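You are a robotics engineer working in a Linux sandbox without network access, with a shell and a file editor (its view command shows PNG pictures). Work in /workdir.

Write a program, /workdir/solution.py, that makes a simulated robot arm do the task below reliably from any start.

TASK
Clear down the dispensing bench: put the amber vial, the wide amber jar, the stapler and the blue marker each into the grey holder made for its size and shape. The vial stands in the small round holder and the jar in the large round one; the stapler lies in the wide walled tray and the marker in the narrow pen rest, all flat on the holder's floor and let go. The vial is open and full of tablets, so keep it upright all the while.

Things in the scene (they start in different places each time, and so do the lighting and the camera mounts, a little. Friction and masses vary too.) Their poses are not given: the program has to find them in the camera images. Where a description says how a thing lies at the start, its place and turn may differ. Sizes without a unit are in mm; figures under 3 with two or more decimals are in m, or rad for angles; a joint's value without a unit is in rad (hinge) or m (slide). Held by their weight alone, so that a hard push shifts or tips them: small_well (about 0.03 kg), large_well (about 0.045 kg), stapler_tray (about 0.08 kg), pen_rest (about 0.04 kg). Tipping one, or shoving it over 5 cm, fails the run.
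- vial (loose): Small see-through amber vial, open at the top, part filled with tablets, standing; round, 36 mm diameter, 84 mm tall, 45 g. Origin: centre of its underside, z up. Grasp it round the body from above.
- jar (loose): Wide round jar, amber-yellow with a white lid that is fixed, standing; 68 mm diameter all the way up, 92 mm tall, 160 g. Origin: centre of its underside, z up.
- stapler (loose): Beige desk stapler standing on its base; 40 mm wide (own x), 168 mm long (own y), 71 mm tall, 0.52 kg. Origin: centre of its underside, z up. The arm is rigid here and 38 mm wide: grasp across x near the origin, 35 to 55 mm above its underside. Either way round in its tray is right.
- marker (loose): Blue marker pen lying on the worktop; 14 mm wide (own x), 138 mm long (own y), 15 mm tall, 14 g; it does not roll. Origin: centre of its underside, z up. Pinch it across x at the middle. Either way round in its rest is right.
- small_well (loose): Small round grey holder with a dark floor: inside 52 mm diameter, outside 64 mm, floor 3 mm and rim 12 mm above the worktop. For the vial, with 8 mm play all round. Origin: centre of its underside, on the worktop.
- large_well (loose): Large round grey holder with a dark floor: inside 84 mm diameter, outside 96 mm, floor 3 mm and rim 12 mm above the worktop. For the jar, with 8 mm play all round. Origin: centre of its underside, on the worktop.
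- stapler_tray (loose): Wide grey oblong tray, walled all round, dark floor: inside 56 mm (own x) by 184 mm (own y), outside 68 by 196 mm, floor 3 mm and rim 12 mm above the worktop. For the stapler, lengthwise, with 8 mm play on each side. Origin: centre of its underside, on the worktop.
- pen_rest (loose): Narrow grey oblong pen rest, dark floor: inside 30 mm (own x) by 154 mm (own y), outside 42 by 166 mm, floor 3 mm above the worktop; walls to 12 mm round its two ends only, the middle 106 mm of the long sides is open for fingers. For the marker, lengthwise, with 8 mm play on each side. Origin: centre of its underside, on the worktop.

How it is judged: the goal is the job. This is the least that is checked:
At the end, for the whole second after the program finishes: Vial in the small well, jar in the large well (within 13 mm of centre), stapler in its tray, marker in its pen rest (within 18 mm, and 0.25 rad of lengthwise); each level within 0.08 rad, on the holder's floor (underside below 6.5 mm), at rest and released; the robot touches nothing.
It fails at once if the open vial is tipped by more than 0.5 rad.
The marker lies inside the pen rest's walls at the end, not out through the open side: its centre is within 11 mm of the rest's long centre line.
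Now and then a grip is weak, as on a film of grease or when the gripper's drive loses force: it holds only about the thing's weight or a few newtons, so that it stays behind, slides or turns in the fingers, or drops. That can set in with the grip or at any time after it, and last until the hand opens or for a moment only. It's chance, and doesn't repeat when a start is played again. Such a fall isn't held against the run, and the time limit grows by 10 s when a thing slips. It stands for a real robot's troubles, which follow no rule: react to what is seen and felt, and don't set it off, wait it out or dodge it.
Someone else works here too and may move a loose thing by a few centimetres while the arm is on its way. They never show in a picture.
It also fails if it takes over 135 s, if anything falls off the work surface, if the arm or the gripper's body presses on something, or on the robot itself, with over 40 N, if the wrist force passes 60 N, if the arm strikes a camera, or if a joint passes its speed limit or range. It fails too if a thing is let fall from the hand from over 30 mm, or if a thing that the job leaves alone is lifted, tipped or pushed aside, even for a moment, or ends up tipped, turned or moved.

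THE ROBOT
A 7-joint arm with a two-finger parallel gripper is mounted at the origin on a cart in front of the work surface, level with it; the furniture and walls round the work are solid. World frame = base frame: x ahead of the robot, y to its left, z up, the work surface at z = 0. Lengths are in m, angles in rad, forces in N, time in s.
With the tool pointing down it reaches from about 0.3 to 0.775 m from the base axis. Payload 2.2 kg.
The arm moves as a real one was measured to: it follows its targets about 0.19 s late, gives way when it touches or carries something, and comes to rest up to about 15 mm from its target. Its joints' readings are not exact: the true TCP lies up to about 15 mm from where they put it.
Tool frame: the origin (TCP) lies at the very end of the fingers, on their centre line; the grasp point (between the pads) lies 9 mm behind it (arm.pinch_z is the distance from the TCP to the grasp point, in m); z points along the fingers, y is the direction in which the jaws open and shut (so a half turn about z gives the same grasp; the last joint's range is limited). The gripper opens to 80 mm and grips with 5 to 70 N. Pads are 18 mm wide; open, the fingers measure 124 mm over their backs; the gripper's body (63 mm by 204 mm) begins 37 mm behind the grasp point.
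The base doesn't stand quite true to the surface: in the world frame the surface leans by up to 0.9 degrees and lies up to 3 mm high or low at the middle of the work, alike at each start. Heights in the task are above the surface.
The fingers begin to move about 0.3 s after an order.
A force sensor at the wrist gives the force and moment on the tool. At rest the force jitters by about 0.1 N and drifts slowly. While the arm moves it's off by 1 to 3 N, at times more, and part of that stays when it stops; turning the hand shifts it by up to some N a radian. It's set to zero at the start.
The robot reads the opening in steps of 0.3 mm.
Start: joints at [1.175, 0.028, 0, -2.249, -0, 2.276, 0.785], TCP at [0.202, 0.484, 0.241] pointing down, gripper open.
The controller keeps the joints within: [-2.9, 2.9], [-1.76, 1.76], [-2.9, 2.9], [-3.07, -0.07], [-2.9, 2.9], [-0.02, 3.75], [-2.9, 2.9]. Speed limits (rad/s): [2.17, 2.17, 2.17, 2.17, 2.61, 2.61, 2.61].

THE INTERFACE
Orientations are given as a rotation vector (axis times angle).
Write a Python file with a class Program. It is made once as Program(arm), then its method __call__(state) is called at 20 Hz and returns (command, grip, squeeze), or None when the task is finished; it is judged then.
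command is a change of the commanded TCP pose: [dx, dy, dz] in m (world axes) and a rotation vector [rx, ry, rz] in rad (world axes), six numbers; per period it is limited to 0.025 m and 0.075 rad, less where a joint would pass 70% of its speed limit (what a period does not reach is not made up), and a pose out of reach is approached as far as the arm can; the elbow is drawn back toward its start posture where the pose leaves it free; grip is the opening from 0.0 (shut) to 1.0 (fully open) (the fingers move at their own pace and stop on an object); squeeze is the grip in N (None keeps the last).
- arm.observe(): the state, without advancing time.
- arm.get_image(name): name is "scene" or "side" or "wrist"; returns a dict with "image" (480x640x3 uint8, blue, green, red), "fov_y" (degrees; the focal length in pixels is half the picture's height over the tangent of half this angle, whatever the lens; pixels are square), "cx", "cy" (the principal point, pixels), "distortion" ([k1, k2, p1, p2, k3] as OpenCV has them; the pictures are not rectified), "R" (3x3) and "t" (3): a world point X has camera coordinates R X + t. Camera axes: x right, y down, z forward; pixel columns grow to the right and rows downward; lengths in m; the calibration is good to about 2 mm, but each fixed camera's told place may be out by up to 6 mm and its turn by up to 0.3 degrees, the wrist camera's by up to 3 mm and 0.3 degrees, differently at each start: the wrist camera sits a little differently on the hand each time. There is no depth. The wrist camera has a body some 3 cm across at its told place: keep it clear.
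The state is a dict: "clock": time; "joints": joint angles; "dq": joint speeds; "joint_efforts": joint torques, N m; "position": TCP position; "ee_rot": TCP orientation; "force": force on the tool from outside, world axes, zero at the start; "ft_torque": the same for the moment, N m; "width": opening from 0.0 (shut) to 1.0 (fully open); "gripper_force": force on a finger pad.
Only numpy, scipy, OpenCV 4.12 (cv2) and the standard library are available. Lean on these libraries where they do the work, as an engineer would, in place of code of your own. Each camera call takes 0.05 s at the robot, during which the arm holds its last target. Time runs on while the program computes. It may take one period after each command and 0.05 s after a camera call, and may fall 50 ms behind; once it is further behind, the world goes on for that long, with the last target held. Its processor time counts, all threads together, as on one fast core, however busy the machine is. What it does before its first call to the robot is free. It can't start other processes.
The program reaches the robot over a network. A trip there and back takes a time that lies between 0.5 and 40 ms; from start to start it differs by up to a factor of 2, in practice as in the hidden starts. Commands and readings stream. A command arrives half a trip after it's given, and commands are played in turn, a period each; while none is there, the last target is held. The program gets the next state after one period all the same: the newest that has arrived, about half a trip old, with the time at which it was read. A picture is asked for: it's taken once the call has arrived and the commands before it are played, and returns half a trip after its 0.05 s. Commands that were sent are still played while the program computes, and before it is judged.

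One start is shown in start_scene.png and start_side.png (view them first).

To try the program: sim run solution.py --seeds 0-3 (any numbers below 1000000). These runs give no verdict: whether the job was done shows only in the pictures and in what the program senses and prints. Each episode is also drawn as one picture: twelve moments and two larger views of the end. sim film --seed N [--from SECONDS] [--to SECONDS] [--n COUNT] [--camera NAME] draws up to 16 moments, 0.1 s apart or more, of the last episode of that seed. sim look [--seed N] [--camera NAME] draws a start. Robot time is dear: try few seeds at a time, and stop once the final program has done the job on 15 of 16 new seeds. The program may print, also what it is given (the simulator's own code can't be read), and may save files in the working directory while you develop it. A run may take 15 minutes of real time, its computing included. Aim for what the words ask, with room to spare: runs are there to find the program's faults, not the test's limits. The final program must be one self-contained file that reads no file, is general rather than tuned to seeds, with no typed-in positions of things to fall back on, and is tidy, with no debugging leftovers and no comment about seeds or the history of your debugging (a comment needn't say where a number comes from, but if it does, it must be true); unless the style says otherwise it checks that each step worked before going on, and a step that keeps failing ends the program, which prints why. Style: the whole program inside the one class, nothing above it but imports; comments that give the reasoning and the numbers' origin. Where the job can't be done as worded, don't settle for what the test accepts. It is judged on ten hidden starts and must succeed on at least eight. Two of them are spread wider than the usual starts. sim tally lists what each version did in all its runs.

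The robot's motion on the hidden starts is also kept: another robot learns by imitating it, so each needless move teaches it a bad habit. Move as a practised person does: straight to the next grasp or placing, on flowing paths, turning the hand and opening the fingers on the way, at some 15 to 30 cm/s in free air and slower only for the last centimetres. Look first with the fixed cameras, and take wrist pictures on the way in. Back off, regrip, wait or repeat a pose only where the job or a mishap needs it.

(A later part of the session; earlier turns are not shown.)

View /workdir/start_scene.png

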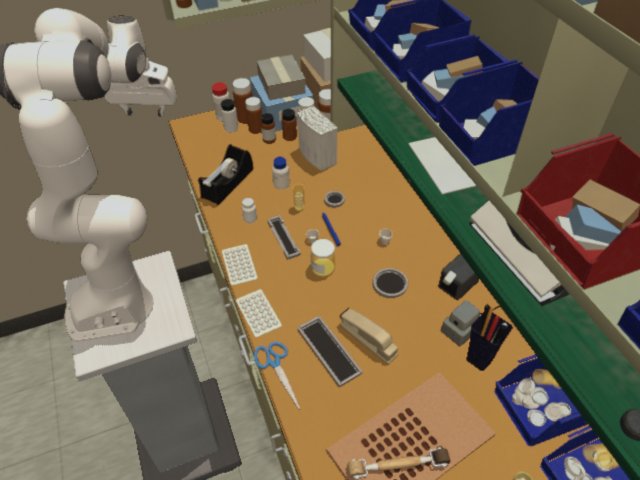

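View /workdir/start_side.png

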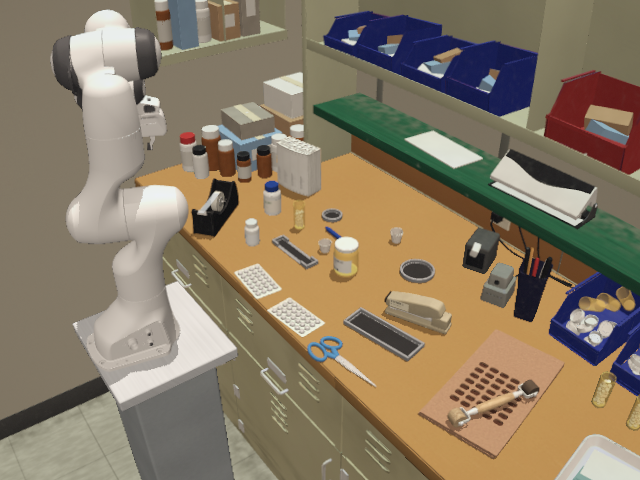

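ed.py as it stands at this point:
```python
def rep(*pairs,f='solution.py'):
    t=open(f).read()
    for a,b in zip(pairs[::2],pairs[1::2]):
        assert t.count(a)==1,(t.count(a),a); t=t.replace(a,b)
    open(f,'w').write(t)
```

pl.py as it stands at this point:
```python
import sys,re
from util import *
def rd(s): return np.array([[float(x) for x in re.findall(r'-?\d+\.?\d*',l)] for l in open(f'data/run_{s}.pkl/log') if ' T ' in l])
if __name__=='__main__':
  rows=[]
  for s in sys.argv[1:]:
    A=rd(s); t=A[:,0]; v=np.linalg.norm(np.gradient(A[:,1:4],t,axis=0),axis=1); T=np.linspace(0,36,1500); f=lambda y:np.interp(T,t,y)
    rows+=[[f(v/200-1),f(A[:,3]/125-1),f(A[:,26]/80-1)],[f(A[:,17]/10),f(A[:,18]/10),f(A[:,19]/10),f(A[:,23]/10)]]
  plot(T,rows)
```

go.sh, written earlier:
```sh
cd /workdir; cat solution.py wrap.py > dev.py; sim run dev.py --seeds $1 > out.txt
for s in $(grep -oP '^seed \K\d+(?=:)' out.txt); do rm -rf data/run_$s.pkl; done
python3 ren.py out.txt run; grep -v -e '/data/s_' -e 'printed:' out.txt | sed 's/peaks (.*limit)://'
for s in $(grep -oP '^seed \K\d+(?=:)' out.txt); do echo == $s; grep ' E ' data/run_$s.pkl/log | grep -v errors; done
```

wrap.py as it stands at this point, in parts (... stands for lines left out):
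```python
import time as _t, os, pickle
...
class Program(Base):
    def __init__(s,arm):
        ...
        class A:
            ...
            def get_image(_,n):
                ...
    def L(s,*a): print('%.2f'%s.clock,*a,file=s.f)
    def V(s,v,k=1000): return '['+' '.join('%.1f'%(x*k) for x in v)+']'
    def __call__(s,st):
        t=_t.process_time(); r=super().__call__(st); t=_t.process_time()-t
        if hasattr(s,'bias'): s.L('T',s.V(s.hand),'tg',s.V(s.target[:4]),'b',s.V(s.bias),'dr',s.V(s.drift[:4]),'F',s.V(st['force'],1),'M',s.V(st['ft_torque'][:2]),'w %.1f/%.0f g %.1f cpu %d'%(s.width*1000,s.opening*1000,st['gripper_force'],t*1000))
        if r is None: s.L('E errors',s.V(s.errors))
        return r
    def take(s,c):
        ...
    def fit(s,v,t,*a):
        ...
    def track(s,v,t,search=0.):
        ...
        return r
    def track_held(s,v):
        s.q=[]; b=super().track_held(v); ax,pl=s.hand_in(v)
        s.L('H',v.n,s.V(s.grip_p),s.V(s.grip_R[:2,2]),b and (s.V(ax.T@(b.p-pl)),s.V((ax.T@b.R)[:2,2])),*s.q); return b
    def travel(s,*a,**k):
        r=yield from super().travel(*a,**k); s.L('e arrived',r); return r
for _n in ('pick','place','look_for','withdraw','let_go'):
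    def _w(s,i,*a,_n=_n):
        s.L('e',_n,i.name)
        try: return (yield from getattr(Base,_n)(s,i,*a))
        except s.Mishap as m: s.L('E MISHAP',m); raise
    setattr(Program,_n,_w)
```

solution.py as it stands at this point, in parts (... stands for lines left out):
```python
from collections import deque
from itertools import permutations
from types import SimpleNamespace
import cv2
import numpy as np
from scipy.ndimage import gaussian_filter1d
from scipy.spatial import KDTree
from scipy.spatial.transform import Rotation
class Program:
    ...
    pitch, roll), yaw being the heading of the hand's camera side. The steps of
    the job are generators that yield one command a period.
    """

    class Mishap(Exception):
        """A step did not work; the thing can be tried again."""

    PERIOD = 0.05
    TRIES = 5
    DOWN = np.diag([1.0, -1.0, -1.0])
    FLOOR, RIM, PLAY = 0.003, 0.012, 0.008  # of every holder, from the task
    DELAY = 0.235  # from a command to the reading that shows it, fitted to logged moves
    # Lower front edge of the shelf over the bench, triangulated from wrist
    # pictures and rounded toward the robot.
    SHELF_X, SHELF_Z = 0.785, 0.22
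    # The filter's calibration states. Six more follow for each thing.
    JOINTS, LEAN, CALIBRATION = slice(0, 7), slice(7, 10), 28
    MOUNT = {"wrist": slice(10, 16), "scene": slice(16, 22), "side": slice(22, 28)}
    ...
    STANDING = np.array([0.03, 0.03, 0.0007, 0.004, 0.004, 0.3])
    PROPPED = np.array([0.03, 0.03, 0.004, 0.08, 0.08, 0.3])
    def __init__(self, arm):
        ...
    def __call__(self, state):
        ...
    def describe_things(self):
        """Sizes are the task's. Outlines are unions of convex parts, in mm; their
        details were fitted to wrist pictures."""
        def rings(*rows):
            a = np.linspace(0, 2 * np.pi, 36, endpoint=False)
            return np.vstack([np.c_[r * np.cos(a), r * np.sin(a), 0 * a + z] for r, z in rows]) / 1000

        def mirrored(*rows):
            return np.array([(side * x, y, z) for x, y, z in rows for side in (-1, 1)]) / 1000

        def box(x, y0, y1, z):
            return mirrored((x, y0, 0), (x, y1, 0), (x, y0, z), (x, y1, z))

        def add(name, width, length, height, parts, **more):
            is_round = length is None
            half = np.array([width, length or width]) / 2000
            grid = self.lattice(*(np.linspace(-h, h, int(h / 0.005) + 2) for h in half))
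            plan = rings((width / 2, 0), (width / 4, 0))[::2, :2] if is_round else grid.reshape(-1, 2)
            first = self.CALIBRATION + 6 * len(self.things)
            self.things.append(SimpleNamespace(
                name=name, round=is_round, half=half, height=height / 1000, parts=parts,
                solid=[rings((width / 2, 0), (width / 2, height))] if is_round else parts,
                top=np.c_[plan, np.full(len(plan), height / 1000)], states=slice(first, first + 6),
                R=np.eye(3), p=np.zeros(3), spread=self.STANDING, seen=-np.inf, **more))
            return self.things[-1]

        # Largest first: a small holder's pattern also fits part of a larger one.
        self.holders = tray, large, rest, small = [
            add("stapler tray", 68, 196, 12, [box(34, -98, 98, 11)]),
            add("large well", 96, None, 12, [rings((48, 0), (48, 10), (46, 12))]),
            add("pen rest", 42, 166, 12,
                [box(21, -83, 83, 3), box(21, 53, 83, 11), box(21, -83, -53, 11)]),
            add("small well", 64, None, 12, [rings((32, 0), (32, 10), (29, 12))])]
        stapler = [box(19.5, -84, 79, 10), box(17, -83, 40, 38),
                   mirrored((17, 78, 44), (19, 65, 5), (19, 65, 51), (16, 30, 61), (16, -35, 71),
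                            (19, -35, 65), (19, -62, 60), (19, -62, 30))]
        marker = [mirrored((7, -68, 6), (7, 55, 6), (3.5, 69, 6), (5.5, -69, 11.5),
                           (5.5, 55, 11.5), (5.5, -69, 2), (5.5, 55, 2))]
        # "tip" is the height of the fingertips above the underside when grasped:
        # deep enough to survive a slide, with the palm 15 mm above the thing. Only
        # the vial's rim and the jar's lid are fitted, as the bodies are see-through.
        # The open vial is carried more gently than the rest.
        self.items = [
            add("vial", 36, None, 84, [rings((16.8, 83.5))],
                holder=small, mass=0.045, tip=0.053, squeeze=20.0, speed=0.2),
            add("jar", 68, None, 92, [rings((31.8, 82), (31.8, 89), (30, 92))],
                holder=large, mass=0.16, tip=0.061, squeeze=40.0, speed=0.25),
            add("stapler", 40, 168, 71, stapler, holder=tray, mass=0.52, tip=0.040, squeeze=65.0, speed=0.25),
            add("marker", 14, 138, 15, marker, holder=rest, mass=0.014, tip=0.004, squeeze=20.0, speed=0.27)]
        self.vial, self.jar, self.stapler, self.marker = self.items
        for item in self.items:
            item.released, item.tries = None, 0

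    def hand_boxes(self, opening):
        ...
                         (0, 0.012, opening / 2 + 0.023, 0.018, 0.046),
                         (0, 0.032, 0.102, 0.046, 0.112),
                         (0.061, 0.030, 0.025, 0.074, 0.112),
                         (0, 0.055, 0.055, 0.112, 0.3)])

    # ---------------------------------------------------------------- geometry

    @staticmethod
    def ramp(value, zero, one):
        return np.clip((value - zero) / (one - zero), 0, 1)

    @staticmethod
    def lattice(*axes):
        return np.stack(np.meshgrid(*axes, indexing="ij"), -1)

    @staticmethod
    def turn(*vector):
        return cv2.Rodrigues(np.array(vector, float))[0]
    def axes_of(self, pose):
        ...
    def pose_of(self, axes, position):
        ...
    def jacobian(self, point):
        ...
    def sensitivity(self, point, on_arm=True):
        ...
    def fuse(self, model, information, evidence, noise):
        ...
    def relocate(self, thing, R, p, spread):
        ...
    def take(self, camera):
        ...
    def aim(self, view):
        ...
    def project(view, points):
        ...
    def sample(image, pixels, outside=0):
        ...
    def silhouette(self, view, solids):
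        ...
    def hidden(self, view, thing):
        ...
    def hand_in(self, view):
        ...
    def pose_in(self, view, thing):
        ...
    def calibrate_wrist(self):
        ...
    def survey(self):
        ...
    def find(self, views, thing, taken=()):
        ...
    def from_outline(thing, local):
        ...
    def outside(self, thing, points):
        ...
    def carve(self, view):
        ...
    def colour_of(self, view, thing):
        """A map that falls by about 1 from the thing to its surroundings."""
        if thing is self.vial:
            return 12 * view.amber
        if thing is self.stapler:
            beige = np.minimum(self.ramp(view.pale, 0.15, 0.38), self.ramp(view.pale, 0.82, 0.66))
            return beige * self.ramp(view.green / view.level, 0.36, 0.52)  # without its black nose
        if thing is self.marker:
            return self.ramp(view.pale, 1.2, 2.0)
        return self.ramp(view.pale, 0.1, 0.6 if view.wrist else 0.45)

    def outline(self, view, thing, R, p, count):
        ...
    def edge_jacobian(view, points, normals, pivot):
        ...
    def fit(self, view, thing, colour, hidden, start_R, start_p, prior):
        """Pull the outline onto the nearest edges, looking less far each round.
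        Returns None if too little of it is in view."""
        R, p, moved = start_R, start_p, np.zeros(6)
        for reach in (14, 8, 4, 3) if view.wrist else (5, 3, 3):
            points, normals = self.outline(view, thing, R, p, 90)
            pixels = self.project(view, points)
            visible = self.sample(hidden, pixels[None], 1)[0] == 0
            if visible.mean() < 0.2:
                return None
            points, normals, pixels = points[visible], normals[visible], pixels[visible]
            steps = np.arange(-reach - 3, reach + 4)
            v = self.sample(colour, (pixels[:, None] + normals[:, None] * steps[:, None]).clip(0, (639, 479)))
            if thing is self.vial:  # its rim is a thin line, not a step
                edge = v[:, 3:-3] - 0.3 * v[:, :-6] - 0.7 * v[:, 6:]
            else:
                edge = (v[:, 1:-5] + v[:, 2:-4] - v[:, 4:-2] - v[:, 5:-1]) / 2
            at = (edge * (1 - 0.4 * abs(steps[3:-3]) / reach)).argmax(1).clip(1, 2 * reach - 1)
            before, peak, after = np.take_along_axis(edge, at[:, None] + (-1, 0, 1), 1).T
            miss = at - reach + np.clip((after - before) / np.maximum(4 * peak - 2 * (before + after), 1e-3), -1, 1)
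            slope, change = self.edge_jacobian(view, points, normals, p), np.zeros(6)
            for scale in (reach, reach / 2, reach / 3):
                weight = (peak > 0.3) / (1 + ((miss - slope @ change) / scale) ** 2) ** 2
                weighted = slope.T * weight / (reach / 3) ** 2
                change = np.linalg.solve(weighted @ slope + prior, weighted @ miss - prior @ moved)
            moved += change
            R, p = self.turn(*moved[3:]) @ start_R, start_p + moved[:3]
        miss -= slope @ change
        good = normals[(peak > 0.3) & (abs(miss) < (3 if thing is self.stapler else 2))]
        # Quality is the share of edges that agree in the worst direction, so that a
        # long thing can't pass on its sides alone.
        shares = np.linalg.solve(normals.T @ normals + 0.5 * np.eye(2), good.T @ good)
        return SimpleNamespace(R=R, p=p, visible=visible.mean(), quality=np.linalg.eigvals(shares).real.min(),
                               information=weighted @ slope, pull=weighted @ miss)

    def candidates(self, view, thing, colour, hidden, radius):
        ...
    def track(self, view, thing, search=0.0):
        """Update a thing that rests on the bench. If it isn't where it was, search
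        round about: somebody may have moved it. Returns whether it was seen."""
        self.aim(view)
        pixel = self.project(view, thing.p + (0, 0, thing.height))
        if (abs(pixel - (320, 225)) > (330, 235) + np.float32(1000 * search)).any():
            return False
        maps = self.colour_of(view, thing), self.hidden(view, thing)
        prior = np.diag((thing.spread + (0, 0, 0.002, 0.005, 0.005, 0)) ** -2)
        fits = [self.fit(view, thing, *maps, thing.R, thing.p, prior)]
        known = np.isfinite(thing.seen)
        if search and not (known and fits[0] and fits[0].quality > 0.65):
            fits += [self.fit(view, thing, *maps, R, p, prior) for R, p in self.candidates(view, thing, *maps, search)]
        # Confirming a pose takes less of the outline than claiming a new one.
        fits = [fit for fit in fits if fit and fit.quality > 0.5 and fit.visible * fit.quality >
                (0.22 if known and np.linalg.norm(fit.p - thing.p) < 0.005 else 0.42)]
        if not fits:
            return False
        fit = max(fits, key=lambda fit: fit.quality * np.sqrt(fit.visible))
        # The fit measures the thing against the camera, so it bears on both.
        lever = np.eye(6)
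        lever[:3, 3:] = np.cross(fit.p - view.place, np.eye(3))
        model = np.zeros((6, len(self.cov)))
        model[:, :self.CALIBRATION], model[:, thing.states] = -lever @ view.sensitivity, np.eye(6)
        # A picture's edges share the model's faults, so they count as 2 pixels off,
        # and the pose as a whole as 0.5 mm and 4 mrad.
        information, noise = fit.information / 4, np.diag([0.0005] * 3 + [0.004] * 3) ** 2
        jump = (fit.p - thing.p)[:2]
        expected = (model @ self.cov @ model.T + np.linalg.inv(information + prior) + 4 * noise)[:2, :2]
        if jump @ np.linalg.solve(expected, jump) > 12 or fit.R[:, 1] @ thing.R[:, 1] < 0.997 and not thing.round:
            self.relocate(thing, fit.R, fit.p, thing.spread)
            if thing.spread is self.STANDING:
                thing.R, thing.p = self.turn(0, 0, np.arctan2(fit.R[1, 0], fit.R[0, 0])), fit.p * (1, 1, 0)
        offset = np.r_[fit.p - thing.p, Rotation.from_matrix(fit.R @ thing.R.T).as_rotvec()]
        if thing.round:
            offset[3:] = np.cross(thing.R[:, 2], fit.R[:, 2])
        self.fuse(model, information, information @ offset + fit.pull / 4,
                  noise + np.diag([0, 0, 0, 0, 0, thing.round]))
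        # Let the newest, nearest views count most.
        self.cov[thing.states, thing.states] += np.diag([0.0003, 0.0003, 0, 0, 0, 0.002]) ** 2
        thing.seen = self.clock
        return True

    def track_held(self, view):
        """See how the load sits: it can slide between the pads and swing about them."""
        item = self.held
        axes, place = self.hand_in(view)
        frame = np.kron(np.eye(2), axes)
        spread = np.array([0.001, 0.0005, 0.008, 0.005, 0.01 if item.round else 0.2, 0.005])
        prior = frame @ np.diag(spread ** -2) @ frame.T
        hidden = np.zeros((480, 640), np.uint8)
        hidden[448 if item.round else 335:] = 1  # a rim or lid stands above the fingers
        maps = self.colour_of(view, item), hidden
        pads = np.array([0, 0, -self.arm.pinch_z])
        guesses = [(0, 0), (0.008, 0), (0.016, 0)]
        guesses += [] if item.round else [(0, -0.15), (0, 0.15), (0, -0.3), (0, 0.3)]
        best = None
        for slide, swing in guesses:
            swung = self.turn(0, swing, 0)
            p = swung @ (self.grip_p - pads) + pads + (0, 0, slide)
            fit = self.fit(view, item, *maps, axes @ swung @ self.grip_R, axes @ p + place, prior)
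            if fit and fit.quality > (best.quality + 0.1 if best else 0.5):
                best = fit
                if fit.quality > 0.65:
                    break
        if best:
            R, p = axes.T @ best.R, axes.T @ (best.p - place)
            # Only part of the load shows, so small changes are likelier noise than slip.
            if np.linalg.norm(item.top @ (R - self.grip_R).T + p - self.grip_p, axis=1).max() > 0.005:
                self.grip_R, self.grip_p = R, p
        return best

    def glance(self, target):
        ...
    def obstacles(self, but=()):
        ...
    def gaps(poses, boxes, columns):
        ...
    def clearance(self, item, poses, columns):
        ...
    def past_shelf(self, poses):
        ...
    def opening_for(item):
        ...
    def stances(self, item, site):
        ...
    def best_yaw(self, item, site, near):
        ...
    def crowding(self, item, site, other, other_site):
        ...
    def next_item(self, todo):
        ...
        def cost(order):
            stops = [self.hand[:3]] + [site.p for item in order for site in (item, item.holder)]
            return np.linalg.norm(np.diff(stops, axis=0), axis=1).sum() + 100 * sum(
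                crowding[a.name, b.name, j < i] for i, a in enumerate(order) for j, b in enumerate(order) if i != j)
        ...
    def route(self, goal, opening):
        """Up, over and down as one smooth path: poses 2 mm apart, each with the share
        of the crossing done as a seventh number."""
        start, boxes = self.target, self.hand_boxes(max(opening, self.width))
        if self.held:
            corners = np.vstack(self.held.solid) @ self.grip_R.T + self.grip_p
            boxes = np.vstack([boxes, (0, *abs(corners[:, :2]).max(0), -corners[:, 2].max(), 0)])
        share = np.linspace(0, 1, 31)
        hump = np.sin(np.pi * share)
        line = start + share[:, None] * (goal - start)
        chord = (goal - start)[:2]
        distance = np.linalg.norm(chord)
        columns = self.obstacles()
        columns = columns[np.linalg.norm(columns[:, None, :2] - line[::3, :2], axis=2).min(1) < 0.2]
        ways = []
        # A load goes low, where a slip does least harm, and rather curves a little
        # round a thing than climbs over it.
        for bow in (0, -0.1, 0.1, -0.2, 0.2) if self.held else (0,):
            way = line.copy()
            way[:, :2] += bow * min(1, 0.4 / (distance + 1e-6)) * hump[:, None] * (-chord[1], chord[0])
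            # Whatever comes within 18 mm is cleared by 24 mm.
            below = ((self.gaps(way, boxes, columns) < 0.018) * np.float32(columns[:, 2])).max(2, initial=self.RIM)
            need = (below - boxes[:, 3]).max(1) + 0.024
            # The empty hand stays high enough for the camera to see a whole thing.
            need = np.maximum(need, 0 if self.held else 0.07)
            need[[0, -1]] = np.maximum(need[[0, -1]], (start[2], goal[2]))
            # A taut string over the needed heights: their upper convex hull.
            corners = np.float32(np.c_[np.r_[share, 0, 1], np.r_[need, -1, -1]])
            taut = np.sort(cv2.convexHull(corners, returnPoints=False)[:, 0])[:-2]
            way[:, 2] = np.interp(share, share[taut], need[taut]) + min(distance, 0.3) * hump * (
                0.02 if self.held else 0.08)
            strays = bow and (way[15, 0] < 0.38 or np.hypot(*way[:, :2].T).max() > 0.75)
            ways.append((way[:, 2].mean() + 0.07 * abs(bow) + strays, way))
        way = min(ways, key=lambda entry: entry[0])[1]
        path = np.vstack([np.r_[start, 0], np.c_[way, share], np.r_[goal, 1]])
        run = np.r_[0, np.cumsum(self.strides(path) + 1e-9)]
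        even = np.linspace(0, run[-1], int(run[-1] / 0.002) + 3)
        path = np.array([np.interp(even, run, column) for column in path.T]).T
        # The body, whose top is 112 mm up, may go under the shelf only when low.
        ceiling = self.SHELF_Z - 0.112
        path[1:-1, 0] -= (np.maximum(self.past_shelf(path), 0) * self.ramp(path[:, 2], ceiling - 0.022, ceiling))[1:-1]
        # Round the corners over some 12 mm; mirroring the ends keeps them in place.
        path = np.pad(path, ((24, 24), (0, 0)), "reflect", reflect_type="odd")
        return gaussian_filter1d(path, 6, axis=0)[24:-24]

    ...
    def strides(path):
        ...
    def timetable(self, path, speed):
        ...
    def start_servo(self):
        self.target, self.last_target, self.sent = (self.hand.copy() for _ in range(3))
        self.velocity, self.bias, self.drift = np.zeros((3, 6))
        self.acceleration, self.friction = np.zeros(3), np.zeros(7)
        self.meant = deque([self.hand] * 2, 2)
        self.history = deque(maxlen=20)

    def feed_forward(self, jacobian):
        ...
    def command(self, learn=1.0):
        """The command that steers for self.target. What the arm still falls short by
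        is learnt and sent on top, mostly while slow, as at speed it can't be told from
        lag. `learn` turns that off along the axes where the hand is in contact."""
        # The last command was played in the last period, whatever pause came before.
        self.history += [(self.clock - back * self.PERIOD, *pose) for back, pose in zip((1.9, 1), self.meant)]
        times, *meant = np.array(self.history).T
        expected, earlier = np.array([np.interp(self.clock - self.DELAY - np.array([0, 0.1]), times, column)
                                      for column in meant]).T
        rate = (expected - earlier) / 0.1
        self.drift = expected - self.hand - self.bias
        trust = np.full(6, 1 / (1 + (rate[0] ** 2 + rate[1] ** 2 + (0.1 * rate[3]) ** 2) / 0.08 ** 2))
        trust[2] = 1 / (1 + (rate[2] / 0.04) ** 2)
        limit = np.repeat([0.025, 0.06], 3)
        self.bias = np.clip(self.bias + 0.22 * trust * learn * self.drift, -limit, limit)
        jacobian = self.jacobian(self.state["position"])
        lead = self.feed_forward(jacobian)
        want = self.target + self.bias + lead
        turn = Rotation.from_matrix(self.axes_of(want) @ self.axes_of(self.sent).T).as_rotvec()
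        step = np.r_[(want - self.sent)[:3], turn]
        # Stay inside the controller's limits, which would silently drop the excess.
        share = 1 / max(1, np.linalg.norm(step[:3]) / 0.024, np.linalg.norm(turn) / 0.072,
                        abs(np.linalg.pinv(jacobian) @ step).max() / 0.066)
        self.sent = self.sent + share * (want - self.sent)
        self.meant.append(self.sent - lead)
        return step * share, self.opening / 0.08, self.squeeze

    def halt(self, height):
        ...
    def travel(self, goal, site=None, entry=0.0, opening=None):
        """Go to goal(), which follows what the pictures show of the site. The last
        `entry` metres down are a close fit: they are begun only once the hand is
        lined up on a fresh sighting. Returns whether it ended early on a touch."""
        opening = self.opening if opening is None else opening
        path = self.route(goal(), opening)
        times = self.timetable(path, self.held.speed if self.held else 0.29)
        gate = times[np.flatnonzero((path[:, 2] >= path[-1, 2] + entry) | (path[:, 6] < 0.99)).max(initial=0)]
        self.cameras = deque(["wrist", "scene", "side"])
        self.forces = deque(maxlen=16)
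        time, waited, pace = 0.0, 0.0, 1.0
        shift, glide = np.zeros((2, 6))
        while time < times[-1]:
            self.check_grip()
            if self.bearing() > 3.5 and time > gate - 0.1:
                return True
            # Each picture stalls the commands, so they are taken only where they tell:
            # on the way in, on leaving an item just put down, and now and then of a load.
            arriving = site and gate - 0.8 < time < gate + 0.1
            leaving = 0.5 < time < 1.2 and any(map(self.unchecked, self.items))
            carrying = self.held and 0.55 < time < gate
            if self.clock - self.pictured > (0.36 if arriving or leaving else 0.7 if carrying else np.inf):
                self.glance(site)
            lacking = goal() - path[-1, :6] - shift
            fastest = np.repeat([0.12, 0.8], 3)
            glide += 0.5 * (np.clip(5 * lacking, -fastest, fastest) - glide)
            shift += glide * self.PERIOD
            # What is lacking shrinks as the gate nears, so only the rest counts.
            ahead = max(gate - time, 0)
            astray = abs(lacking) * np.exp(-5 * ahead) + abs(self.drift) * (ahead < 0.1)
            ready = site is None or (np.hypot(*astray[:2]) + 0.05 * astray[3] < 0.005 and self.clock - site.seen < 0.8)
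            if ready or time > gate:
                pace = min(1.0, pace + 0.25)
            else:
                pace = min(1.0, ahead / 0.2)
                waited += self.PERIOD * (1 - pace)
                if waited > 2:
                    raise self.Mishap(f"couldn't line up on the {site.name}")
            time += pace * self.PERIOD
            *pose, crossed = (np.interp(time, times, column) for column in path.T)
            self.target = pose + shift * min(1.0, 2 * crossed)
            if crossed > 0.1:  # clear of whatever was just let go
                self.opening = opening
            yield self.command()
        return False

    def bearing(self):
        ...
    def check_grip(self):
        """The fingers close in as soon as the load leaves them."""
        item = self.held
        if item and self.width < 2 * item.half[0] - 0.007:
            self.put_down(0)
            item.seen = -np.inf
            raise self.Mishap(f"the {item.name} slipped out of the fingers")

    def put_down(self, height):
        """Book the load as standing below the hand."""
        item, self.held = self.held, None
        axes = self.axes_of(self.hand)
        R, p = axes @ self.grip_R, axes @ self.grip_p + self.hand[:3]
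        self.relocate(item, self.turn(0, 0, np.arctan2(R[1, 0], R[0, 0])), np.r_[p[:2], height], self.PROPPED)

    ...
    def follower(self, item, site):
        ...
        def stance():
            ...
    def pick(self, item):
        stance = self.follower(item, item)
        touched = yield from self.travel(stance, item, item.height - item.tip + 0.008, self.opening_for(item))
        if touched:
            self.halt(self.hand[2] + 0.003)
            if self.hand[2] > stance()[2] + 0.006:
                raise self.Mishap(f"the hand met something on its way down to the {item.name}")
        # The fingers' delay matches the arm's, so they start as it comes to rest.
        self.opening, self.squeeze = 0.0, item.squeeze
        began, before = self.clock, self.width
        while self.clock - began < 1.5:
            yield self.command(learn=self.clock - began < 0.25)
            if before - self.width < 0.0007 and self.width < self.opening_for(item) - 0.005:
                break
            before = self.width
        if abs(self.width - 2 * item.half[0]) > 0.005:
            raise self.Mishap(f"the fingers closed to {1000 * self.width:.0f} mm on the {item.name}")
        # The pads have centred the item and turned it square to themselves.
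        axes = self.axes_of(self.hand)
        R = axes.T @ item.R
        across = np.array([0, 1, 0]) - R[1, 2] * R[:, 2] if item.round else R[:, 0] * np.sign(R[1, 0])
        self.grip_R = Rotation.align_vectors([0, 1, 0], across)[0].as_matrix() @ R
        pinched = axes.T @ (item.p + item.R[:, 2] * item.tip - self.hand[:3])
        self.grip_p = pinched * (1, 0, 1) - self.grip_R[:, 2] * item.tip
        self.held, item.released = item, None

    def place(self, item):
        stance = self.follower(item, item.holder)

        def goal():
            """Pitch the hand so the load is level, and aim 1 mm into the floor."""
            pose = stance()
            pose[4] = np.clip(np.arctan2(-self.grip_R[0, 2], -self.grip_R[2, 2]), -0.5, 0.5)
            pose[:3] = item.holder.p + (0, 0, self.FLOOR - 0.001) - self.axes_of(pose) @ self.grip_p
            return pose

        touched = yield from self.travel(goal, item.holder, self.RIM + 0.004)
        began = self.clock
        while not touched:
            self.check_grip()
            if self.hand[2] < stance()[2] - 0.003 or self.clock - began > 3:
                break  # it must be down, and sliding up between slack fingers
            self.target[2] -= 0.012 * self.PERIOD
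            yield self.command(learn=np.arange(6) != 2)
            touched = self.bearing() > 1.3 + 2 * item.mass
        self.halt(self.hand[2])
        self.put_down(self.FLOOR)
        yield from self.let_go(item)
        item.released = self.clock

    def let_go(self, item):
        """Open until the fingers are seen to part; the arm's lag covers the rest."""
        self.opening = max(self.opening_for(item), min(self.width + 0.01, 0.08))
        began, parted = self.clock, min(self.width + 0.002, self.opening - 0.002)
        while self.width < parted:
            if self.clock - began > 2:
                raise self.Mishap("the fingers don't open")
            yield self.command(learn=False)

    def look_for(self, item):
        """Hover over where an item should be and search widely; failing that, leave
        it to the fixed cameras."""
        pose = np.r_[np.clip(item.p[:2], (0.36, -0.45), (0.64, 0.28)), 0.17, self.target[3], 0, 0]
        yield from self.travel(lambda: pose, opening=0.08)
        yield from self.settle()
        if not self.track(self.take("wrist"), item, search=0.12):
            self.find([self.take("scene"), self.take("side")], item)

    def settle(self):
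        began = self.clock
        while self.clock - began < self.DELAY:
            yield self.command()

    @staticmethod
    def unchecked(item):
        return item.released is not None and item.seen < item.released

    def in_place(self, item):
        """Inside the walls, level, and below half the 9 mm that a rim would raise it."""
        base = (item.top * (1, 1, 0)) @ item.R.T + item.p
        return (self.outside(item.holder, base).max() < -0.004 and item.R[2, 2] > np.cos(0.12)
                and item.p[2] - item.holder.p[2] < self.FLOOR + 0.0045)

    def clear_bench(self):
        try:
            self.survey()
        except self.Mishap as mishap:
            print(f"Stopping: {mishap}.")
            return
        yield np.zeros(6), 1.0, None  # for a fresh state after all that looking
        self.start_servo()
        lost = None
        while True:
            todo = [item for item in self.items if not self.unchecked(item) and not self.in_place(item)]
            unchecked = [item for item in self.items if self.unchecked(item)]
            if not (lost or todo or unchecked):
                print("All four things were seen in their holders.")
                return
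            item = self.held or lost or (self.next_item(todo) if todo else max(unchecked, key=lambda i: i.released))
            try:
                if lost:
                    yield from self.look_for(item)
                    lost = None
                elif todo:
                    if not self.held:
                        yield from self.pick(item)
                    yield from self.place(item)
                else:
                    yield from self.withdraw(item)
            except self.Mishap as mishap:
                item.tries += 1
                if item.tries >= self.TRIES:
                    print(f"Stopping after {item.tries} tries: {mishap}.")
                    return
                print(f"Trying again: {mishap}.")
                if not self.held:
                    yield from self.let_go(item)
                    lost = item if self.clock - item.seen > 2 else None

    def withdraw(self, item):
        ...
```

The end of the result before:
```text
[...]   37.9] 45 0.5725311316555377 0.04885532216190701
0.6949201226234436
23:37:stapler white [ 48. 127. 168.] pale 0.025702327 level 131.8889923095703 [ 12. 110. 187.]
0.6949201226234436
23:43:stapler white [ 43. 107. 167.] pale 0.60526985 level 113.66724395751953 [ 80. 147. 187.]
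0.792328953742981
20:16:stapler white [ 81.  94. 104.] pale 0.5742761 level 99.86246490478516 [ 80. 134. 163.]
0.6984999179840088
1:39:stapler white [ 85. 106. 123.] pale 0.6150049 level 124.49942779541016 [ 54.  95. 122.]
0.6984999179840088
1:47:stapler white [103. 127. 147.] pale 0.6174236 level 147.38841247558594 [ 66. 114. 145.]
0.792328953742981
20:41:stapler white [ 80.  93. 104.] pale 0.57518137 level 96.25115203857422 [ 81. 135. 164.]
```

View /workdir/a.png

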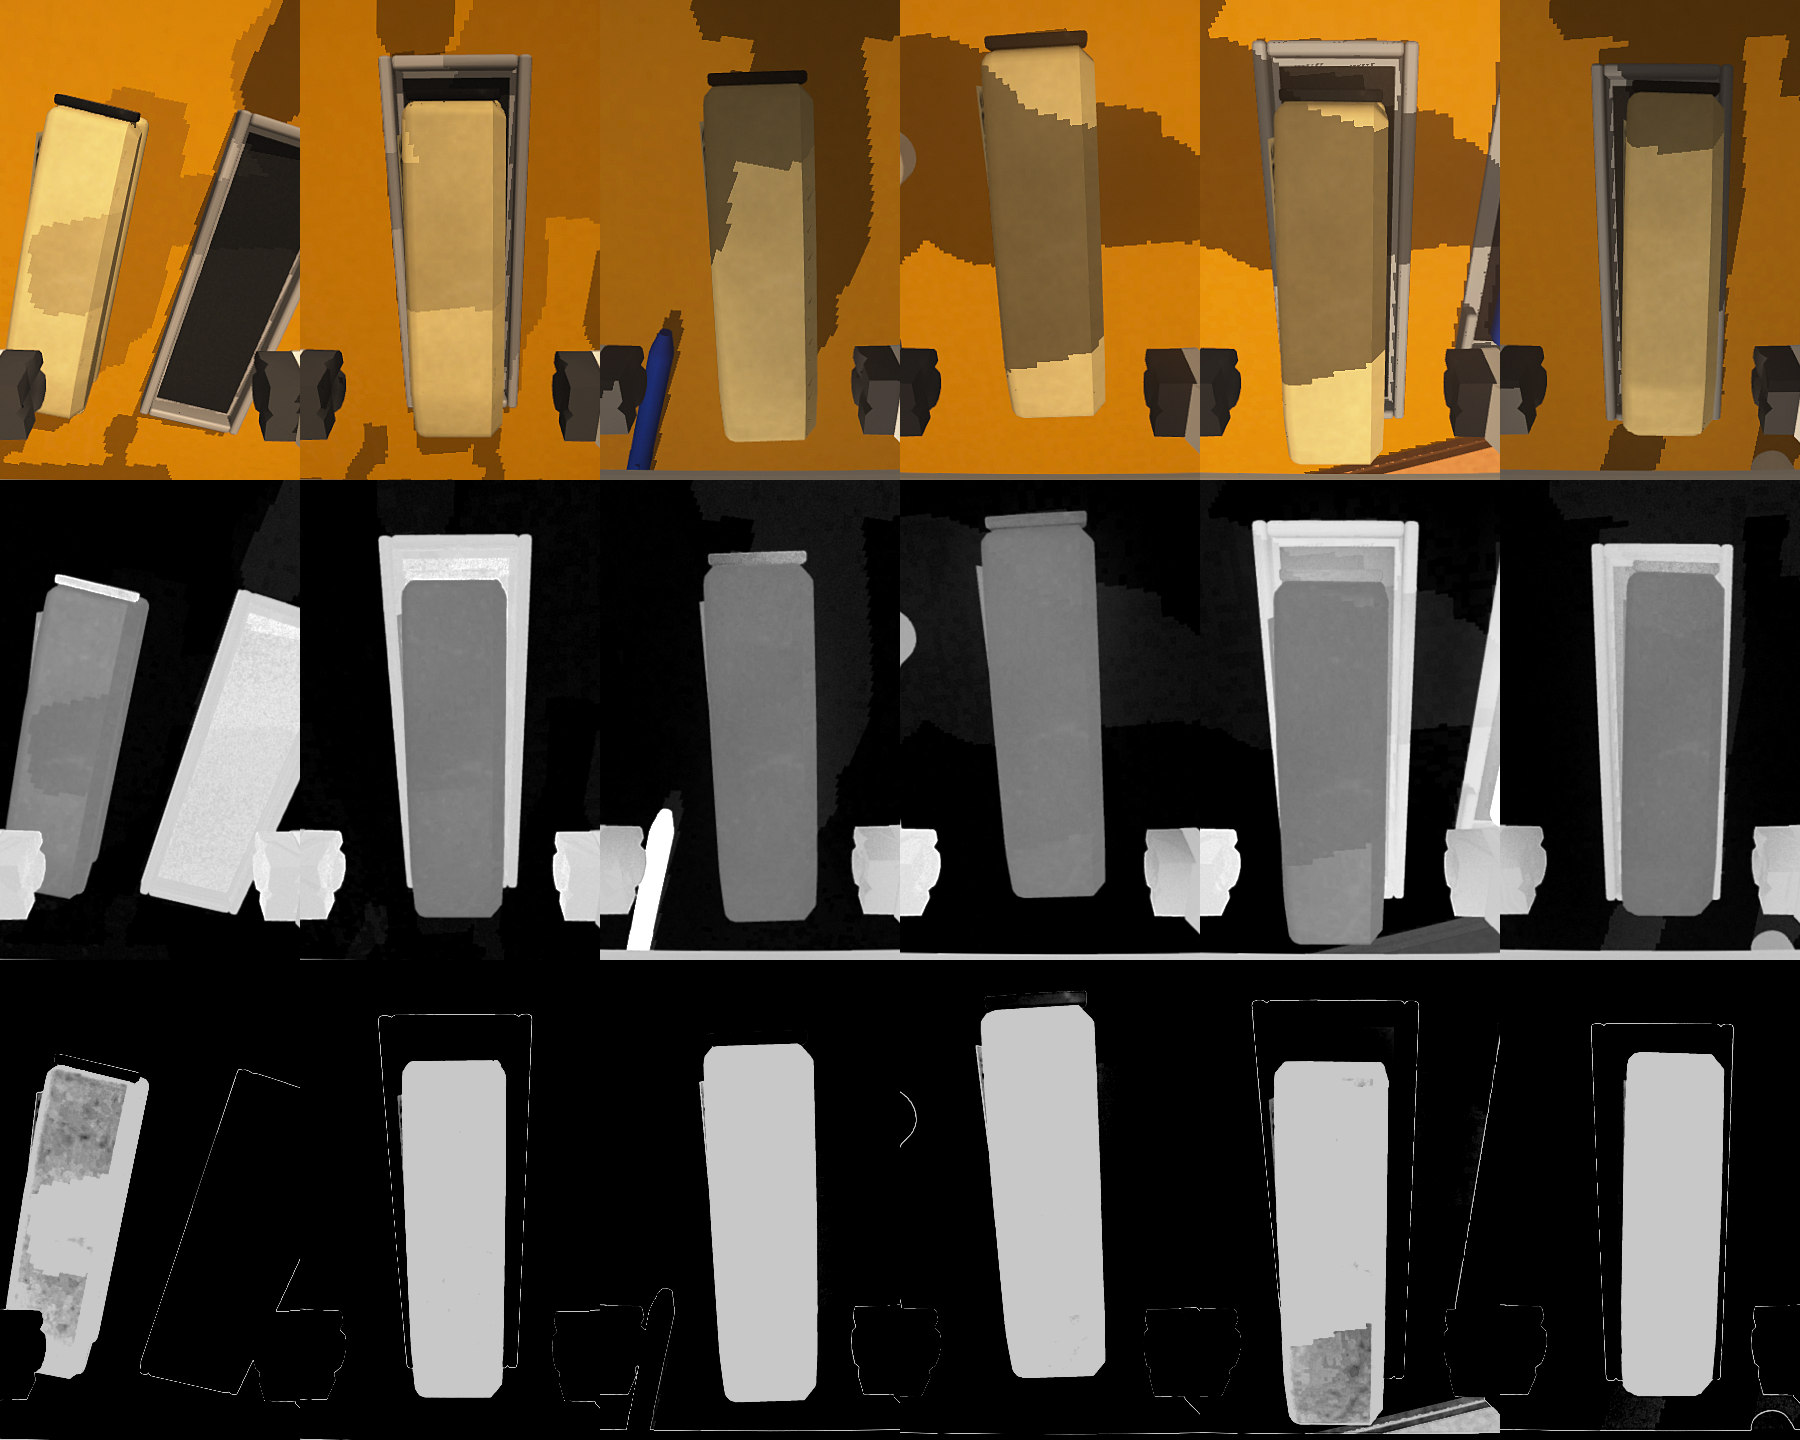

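```bash
cd /workdir; python3 - <<'E'
from ed import rep
rep('0.82, 0.66','0.91, 0.75',
'''[box(19.5, -84, 79, 10), box(17, -83, 40, 38),
                   mirrored((17, 78, 44), (19, 65, 5), (19, 65, 51), (16, 30, 61), (16, -35, 71),
                            (19, -35, 65), (19, -62, 60), (19, -62, 30))]''',
'''[box(19.5, -84, 78, 11), box(17, -84, 40, 38),
                   mirrored((17, 77.5, 42), (19.5, 72.5, 34), (19, 66, 52), (14.5, 30, 62), (14, -32, 71),
                            (19, -31, 65), (18, -54.5, 66), (15, -61, 63), (19.5, -72, 38))]''',
'if visible.mean() < 0.2:','if visible.mean() < 0.15:',
'''        hidden = np.zeros((480, 640), np.uint8)
        hidden[448 if item.round else 335:] = 1  # a rim or lid stands above the fingers
''','''        hidden = np.zeros((480, 640), np.uint8)
        hidden[448 if item is self.vial else 350 if item is self.jar else 335:] = 1  # amber shows even against the fingers
        if item is self.jar:
            hidden[:448, 185:410] = 0
''',
'''        fit = max(fits, key=lambda fit: fit.quality * np.sqrt(fit.visible))
''','''        # A turn end for end has to be clearly better to be believed.
        fit = max(fits, key=lambda fit: fit.quality * np.sqrt(fit.visible) + 0.06 * fit.R[:, 1] @ thing.R[:, 1])
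''',
'''        expected, earlier = np.array([np.interp(self.clock - self.DELAY - np.array([0, 0.1]), times, column)
                                      for column in meant]).T
        rate = (expected - earlier) / 0.1
        self.drift = expected - self.hand - self.bias
''','''        past = np.array([np.interp(self.clock - self.DELAY + np.linspace(-0.1, 0.1, 5), times, column)
                         for column in meant])
        rate = (past[:, -1] - past[:, 0]) / 0.2
        # The arm smooths over the stalls that pictures cause, and so must its model.
        self.drift = past @ np.array([1, 2, 3, 2, 1]) / 9 - self.hand - self.bias
        # The network's share of the delay is known only to some 25 ms.
        self.off_course = np.maximum(abs(self.drift) - 0.025 * abs(rate), 0)
''','self.velocity, self.bias, self.drift = np.zeros((3, 6))','self.velocity, self.bias, self.drift, self.off_course = np.zeros((4, 6))',
'abs(self.drift) * (ahead < 0.1)','self.off_course * (ahead < 0.1)','DELAY = 0.235','DELAY = 0.245',
'''            ready = site is None or (np.hypot(*astray[:2]) + 0.05 * astray[3] < 0.005 and self.clock - site.seen < 0.8)
''','''            # If no camera can see a holder past the load, an older sighting must do.
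            ready = site is None or (np.hypot(*astray[:2]) + 0.05 * astray[3] * (not site.round) < 0.005 and
                                     self.clock - site.seen < 0.8 + 5 * waited * bool(self.held))
''',
'''            need[[0, -1]] = np.maximum(need[[0, -1]], (start[2], goal[2]))
''','''            need[[0, -1]] = np.maximum(need[[0, -1]], (start[2], goal[2]))
            if self.held:
                # Straight up until the fingers would be past its top: should it stay
                # behind, they mustn't sweep it over.
                need[0] = max(need[0], self.held.height + 0.022)
''',
'''            self.check_grip()
            if self.bearing() > 3.5''','''            self.check_grip()
            if site and self.held and crossed < 0.1 and self.grip_is_weak() and self.near_pickup():
                raise self.WeakGrip(f"the grip on the {self.held.name} is weak")
            if self.bearing() > 3.5''','time, waited, pace = 0.0, 0.0, 1.0','time, crossed, waited, pace = 0.0, 0.0, 0.0, 1.0',
'''    PERIOD = 0.05
    TRIES = 5''','''    class WeakGrip(Mishap):
        """The pads lost force while the load could still be put back."""

    PERIOD = 0.05
    TRIES = 7''',
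'''    def put_down(''','''    def grip_is_weak(self):
        """A sound grip reads within a few percent of the squeeze asked for."""
        return self.state["gripper_force"] < 0.8 * self.squeeze

    def near_pickup(self):
        return np.linalg.norm((self.target[:3] - self.held.p)[:2]) < 0.03

    def put_down(''',
'''            yield self.command(learn=self.clock - began < 0.25)
''','''            yield self.command(learn=self.width > 2 * item.half[0] + 0.005 and not touched)
''',
'''            return np.linalg.norm(np.diff(stops, axis=0), axis=1).sum() + 100 * sum(''','''            legs = np.linalg.norm(np.diff(stops, axis=0), axis=1)
            # The first leg counts extra, so that a thing at hand isn't left for later.
            return legs.sum() + 0.5 * legs[0] + 100 * sum(''')
t=open('solution.py').read()
a=t.index('    def place('); b=t.index('    def let_go')
t=t[:a]+'''    def place(self, item):
        yield from self.set_down(item, self.follower(item, item.holder), item.holder)
        item.released = self.clock

    def put_back(self, item):
        """Stand a weakly held item where it came from, to be gripped afresh."""
        yield from self.settle()
        self.track_held(self.take("wrist"))
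        yield from self.set_down(item, self.picked_at.copy)

    def set_down(self, item, stance, holder=None):
        """Take the load to a stance, lower it until it is felt to stand, and let go."""
        def goal():
            """Pitch the hand so that the load is level, and aim 2 mm into the floor."""
            pose = stance()
            pose[4] = np.clip(np.arctan2(-self.grip_R[0, 2], -self.grip_R[2, 2]), -0.5, 0.5)
            pose[:3] -= self.axes_of(pose) @ self.grip_p + (0, 0, item.tip + 0.002)
            return pose

        touched = yield from self.travel(goal, holder, self.RIM + 0.004)
        began = self.clock
        while not touched:
            self.check_grip()
            if self.hand[2] < stance()[2] - 0.003 or self.clock - began > 3:
                break  # it must be down, and sliding up between slack fingers
            self.target[2] -= 0.018 * self.PERIOD
            yield self.command(learn=np.arange(6) != 2)
            touched = self.bearing() > 1.3 + 2 * item.mass
        self.halt(self.hand[2])
        self.put_down(stance()[2] - item.tip)
        yield from self.let_go(item)

'''+t[b:]
a=t.index('    def look_for('); b=t.index('    @staticmethod\n    def unchecked')
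t=t[:a]+'''    def look_for(self, item):
        """Look from just above where an item should be, then widely from higher up;
        failing that, leave it to the fixed cameras."""
        for height, radius in ((max(item.height + 0.035, 0.08), 0.055), (0.2, 0.14)):
            pose = np.r_[np.clip(item.p[:2], (0.36, -0.45), (0.66, 0.3)), height, self.target[3], 0, 0]
            yield from self.travel(pose.copy, opening=max(self.opening, 0.06))
            yield from self.settle()
            if self.track(self.take("wrist"), item, search=radius):
                return
        self.find([self.take("scene"), self.take("side")], item)

    def settle(self):
        """Let the arm catch up with its target."""
        began = self.clock
        while self.clock - began < self.DELAY:
            yield self.command()
            self.check_grip()

'''+t[b:]
open('solution.py','w').write(t)
rep('self.held, item.released = item, None','self.held, self.picked_at, item.released = item, stance(), None',
'''                    yield from self.place(item)
''','''                    try:
                        yield from self.place(item)
                    except self.WeakGrip:
                        yield from self.put_back(item)
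                        raise
''','''                    lost = item if self.clock - item.seen > 2 else None''','''                    lost = None if isinstance(mishap, self.WeakGrip) or self.clock - item.seen < 2 else item''')
rep("'let_go'):","'let_go','put_back'):","        if r is None:","        if r is not None and hasattr(s,'bias'): s.rec.append((st,s.hand,s.sent,s.target.copy(),s.held.mass if s.held else 0))\n        if r is None: pickle.dump(s.rec,open(s.dir+'/rec','wb'))\n        if r is None:","s.n=0\n","s.n=0; s.rec=[]\n",f='wrap.py')
E
bash go.sh 23,0,9,17; python3 pl.py 23 0 9 17
```

View /workdir/a.png

```text
seed 23: ran (37.46 s, 0.84 s of it while the program computed)
   {'wrist_N': 6.75, 'joint_speed': 0.47}; upsets: ['vial was moved 27 mm at 2.1 s']
    Trying again: the vial slipped out of the fingers.
    All four things were seen in their holders.
seed 0: ran (30.67 s, 0.87 s of it while the program computed)
   {'wrist_N': 7.97, 'joint_speed': 0.42}
    All four things were seen in their holders.
seed 9: ran (29.93 s, 0.85 s of it while the program computed)
   {'wrist_N': 10.6, 'joint_speed': 0.52}; upsets: ['vial was moved 22 mm at 3.2 s']
    All four things were seen in their holders.
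seed 17: ran (30.67 s, 0.86 s of it while the program computed)
   {'wrist_N': 6.93, 'joint_speed': 0.48}
    All four things were seen in their holders.
seed 0 drawn, picture: /workdir/pics/film_43_0.png
seed 9 drawn, picture: /workdir/pics/film_43_9.png
seed 17 drawn, picture: /workdir/pics/film_43_17.png
seed 23 drawn, picture: /workdir/pics/film_43_23.png
4 run
== 23
9.00 E check marker [1.4 -0.6 4.6] tilt 0.007 yaw 0.006 True
12.97 E MISHAP the grip on the vial is weak
13.82 E MISHAP the vial slipped out of the fingers
22.62 E check vial [1.4 1.4 2.8] tilt 0.018 yaw 0.000 True
29.53 E check jar [-0.8 1.2 2.9] tilt 0.018 yaw 0.000 True
35.45 E check stapler [0.2 0.1 3.6] tilt 0.021 yaw 0.001 True
36.05 E check stapler [-0.3 0.2 3.5] tilt 0.021 yaw -0.000 True
== 0
9.22 E check jar [2.2 0.7 3.1] tilt 0.024 yaw 0.000 True
15.58 E check marker [2.5 -0.6 4.2] tilt 0.008 yaw 0.001 True
21.80 E check stapler [1.1 0.0 3.4] tilt 0.019 yaw 0.010 True
28.65 E check vial [0.3 -0.5 3.5] tilt 0.005 yaw 0.000 True
29.25 E check vial [0.2 -0.3 3.5] tilt 0.007 yaw 0.000 True
== 9
10.25 E check vial [3.3 1.2 4.5] tilt 0.007 yaw 0.000 True
16.20 E check marker [3.0 0.1 3.0] tilt 0.025 yaw -0.000 True
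22.40 E check jar [3.4 -2.3 2.7] tilt 0.012 yaw 0.000 True
27.95 E check stapler [0.9 0.3 4.1] tilt 0.015 yaw 0.002 True
28.53 E check stapler [0.3 0.5 4.0] tilt 0.004 yaw 0.000 True
== 17
9.89 E check stapler [0.7 0.3 3.6] tilt 0.014 yaw 0.015 True
17.07 E check marker [1.3 -1.0 4.6] tilt 0.008 yaw 0.002 True
22.58 E check vial [0.9 -0.2 2.9] tilt 0.010 yaw 0.000 True
28.68 E check jar [1.6 0.7 2.6] tilt 0.015 yaw 0.000 True
29.27 E check jar [1.6 0.7 2.6] tilt 0.014 yaw 0.000 True
```

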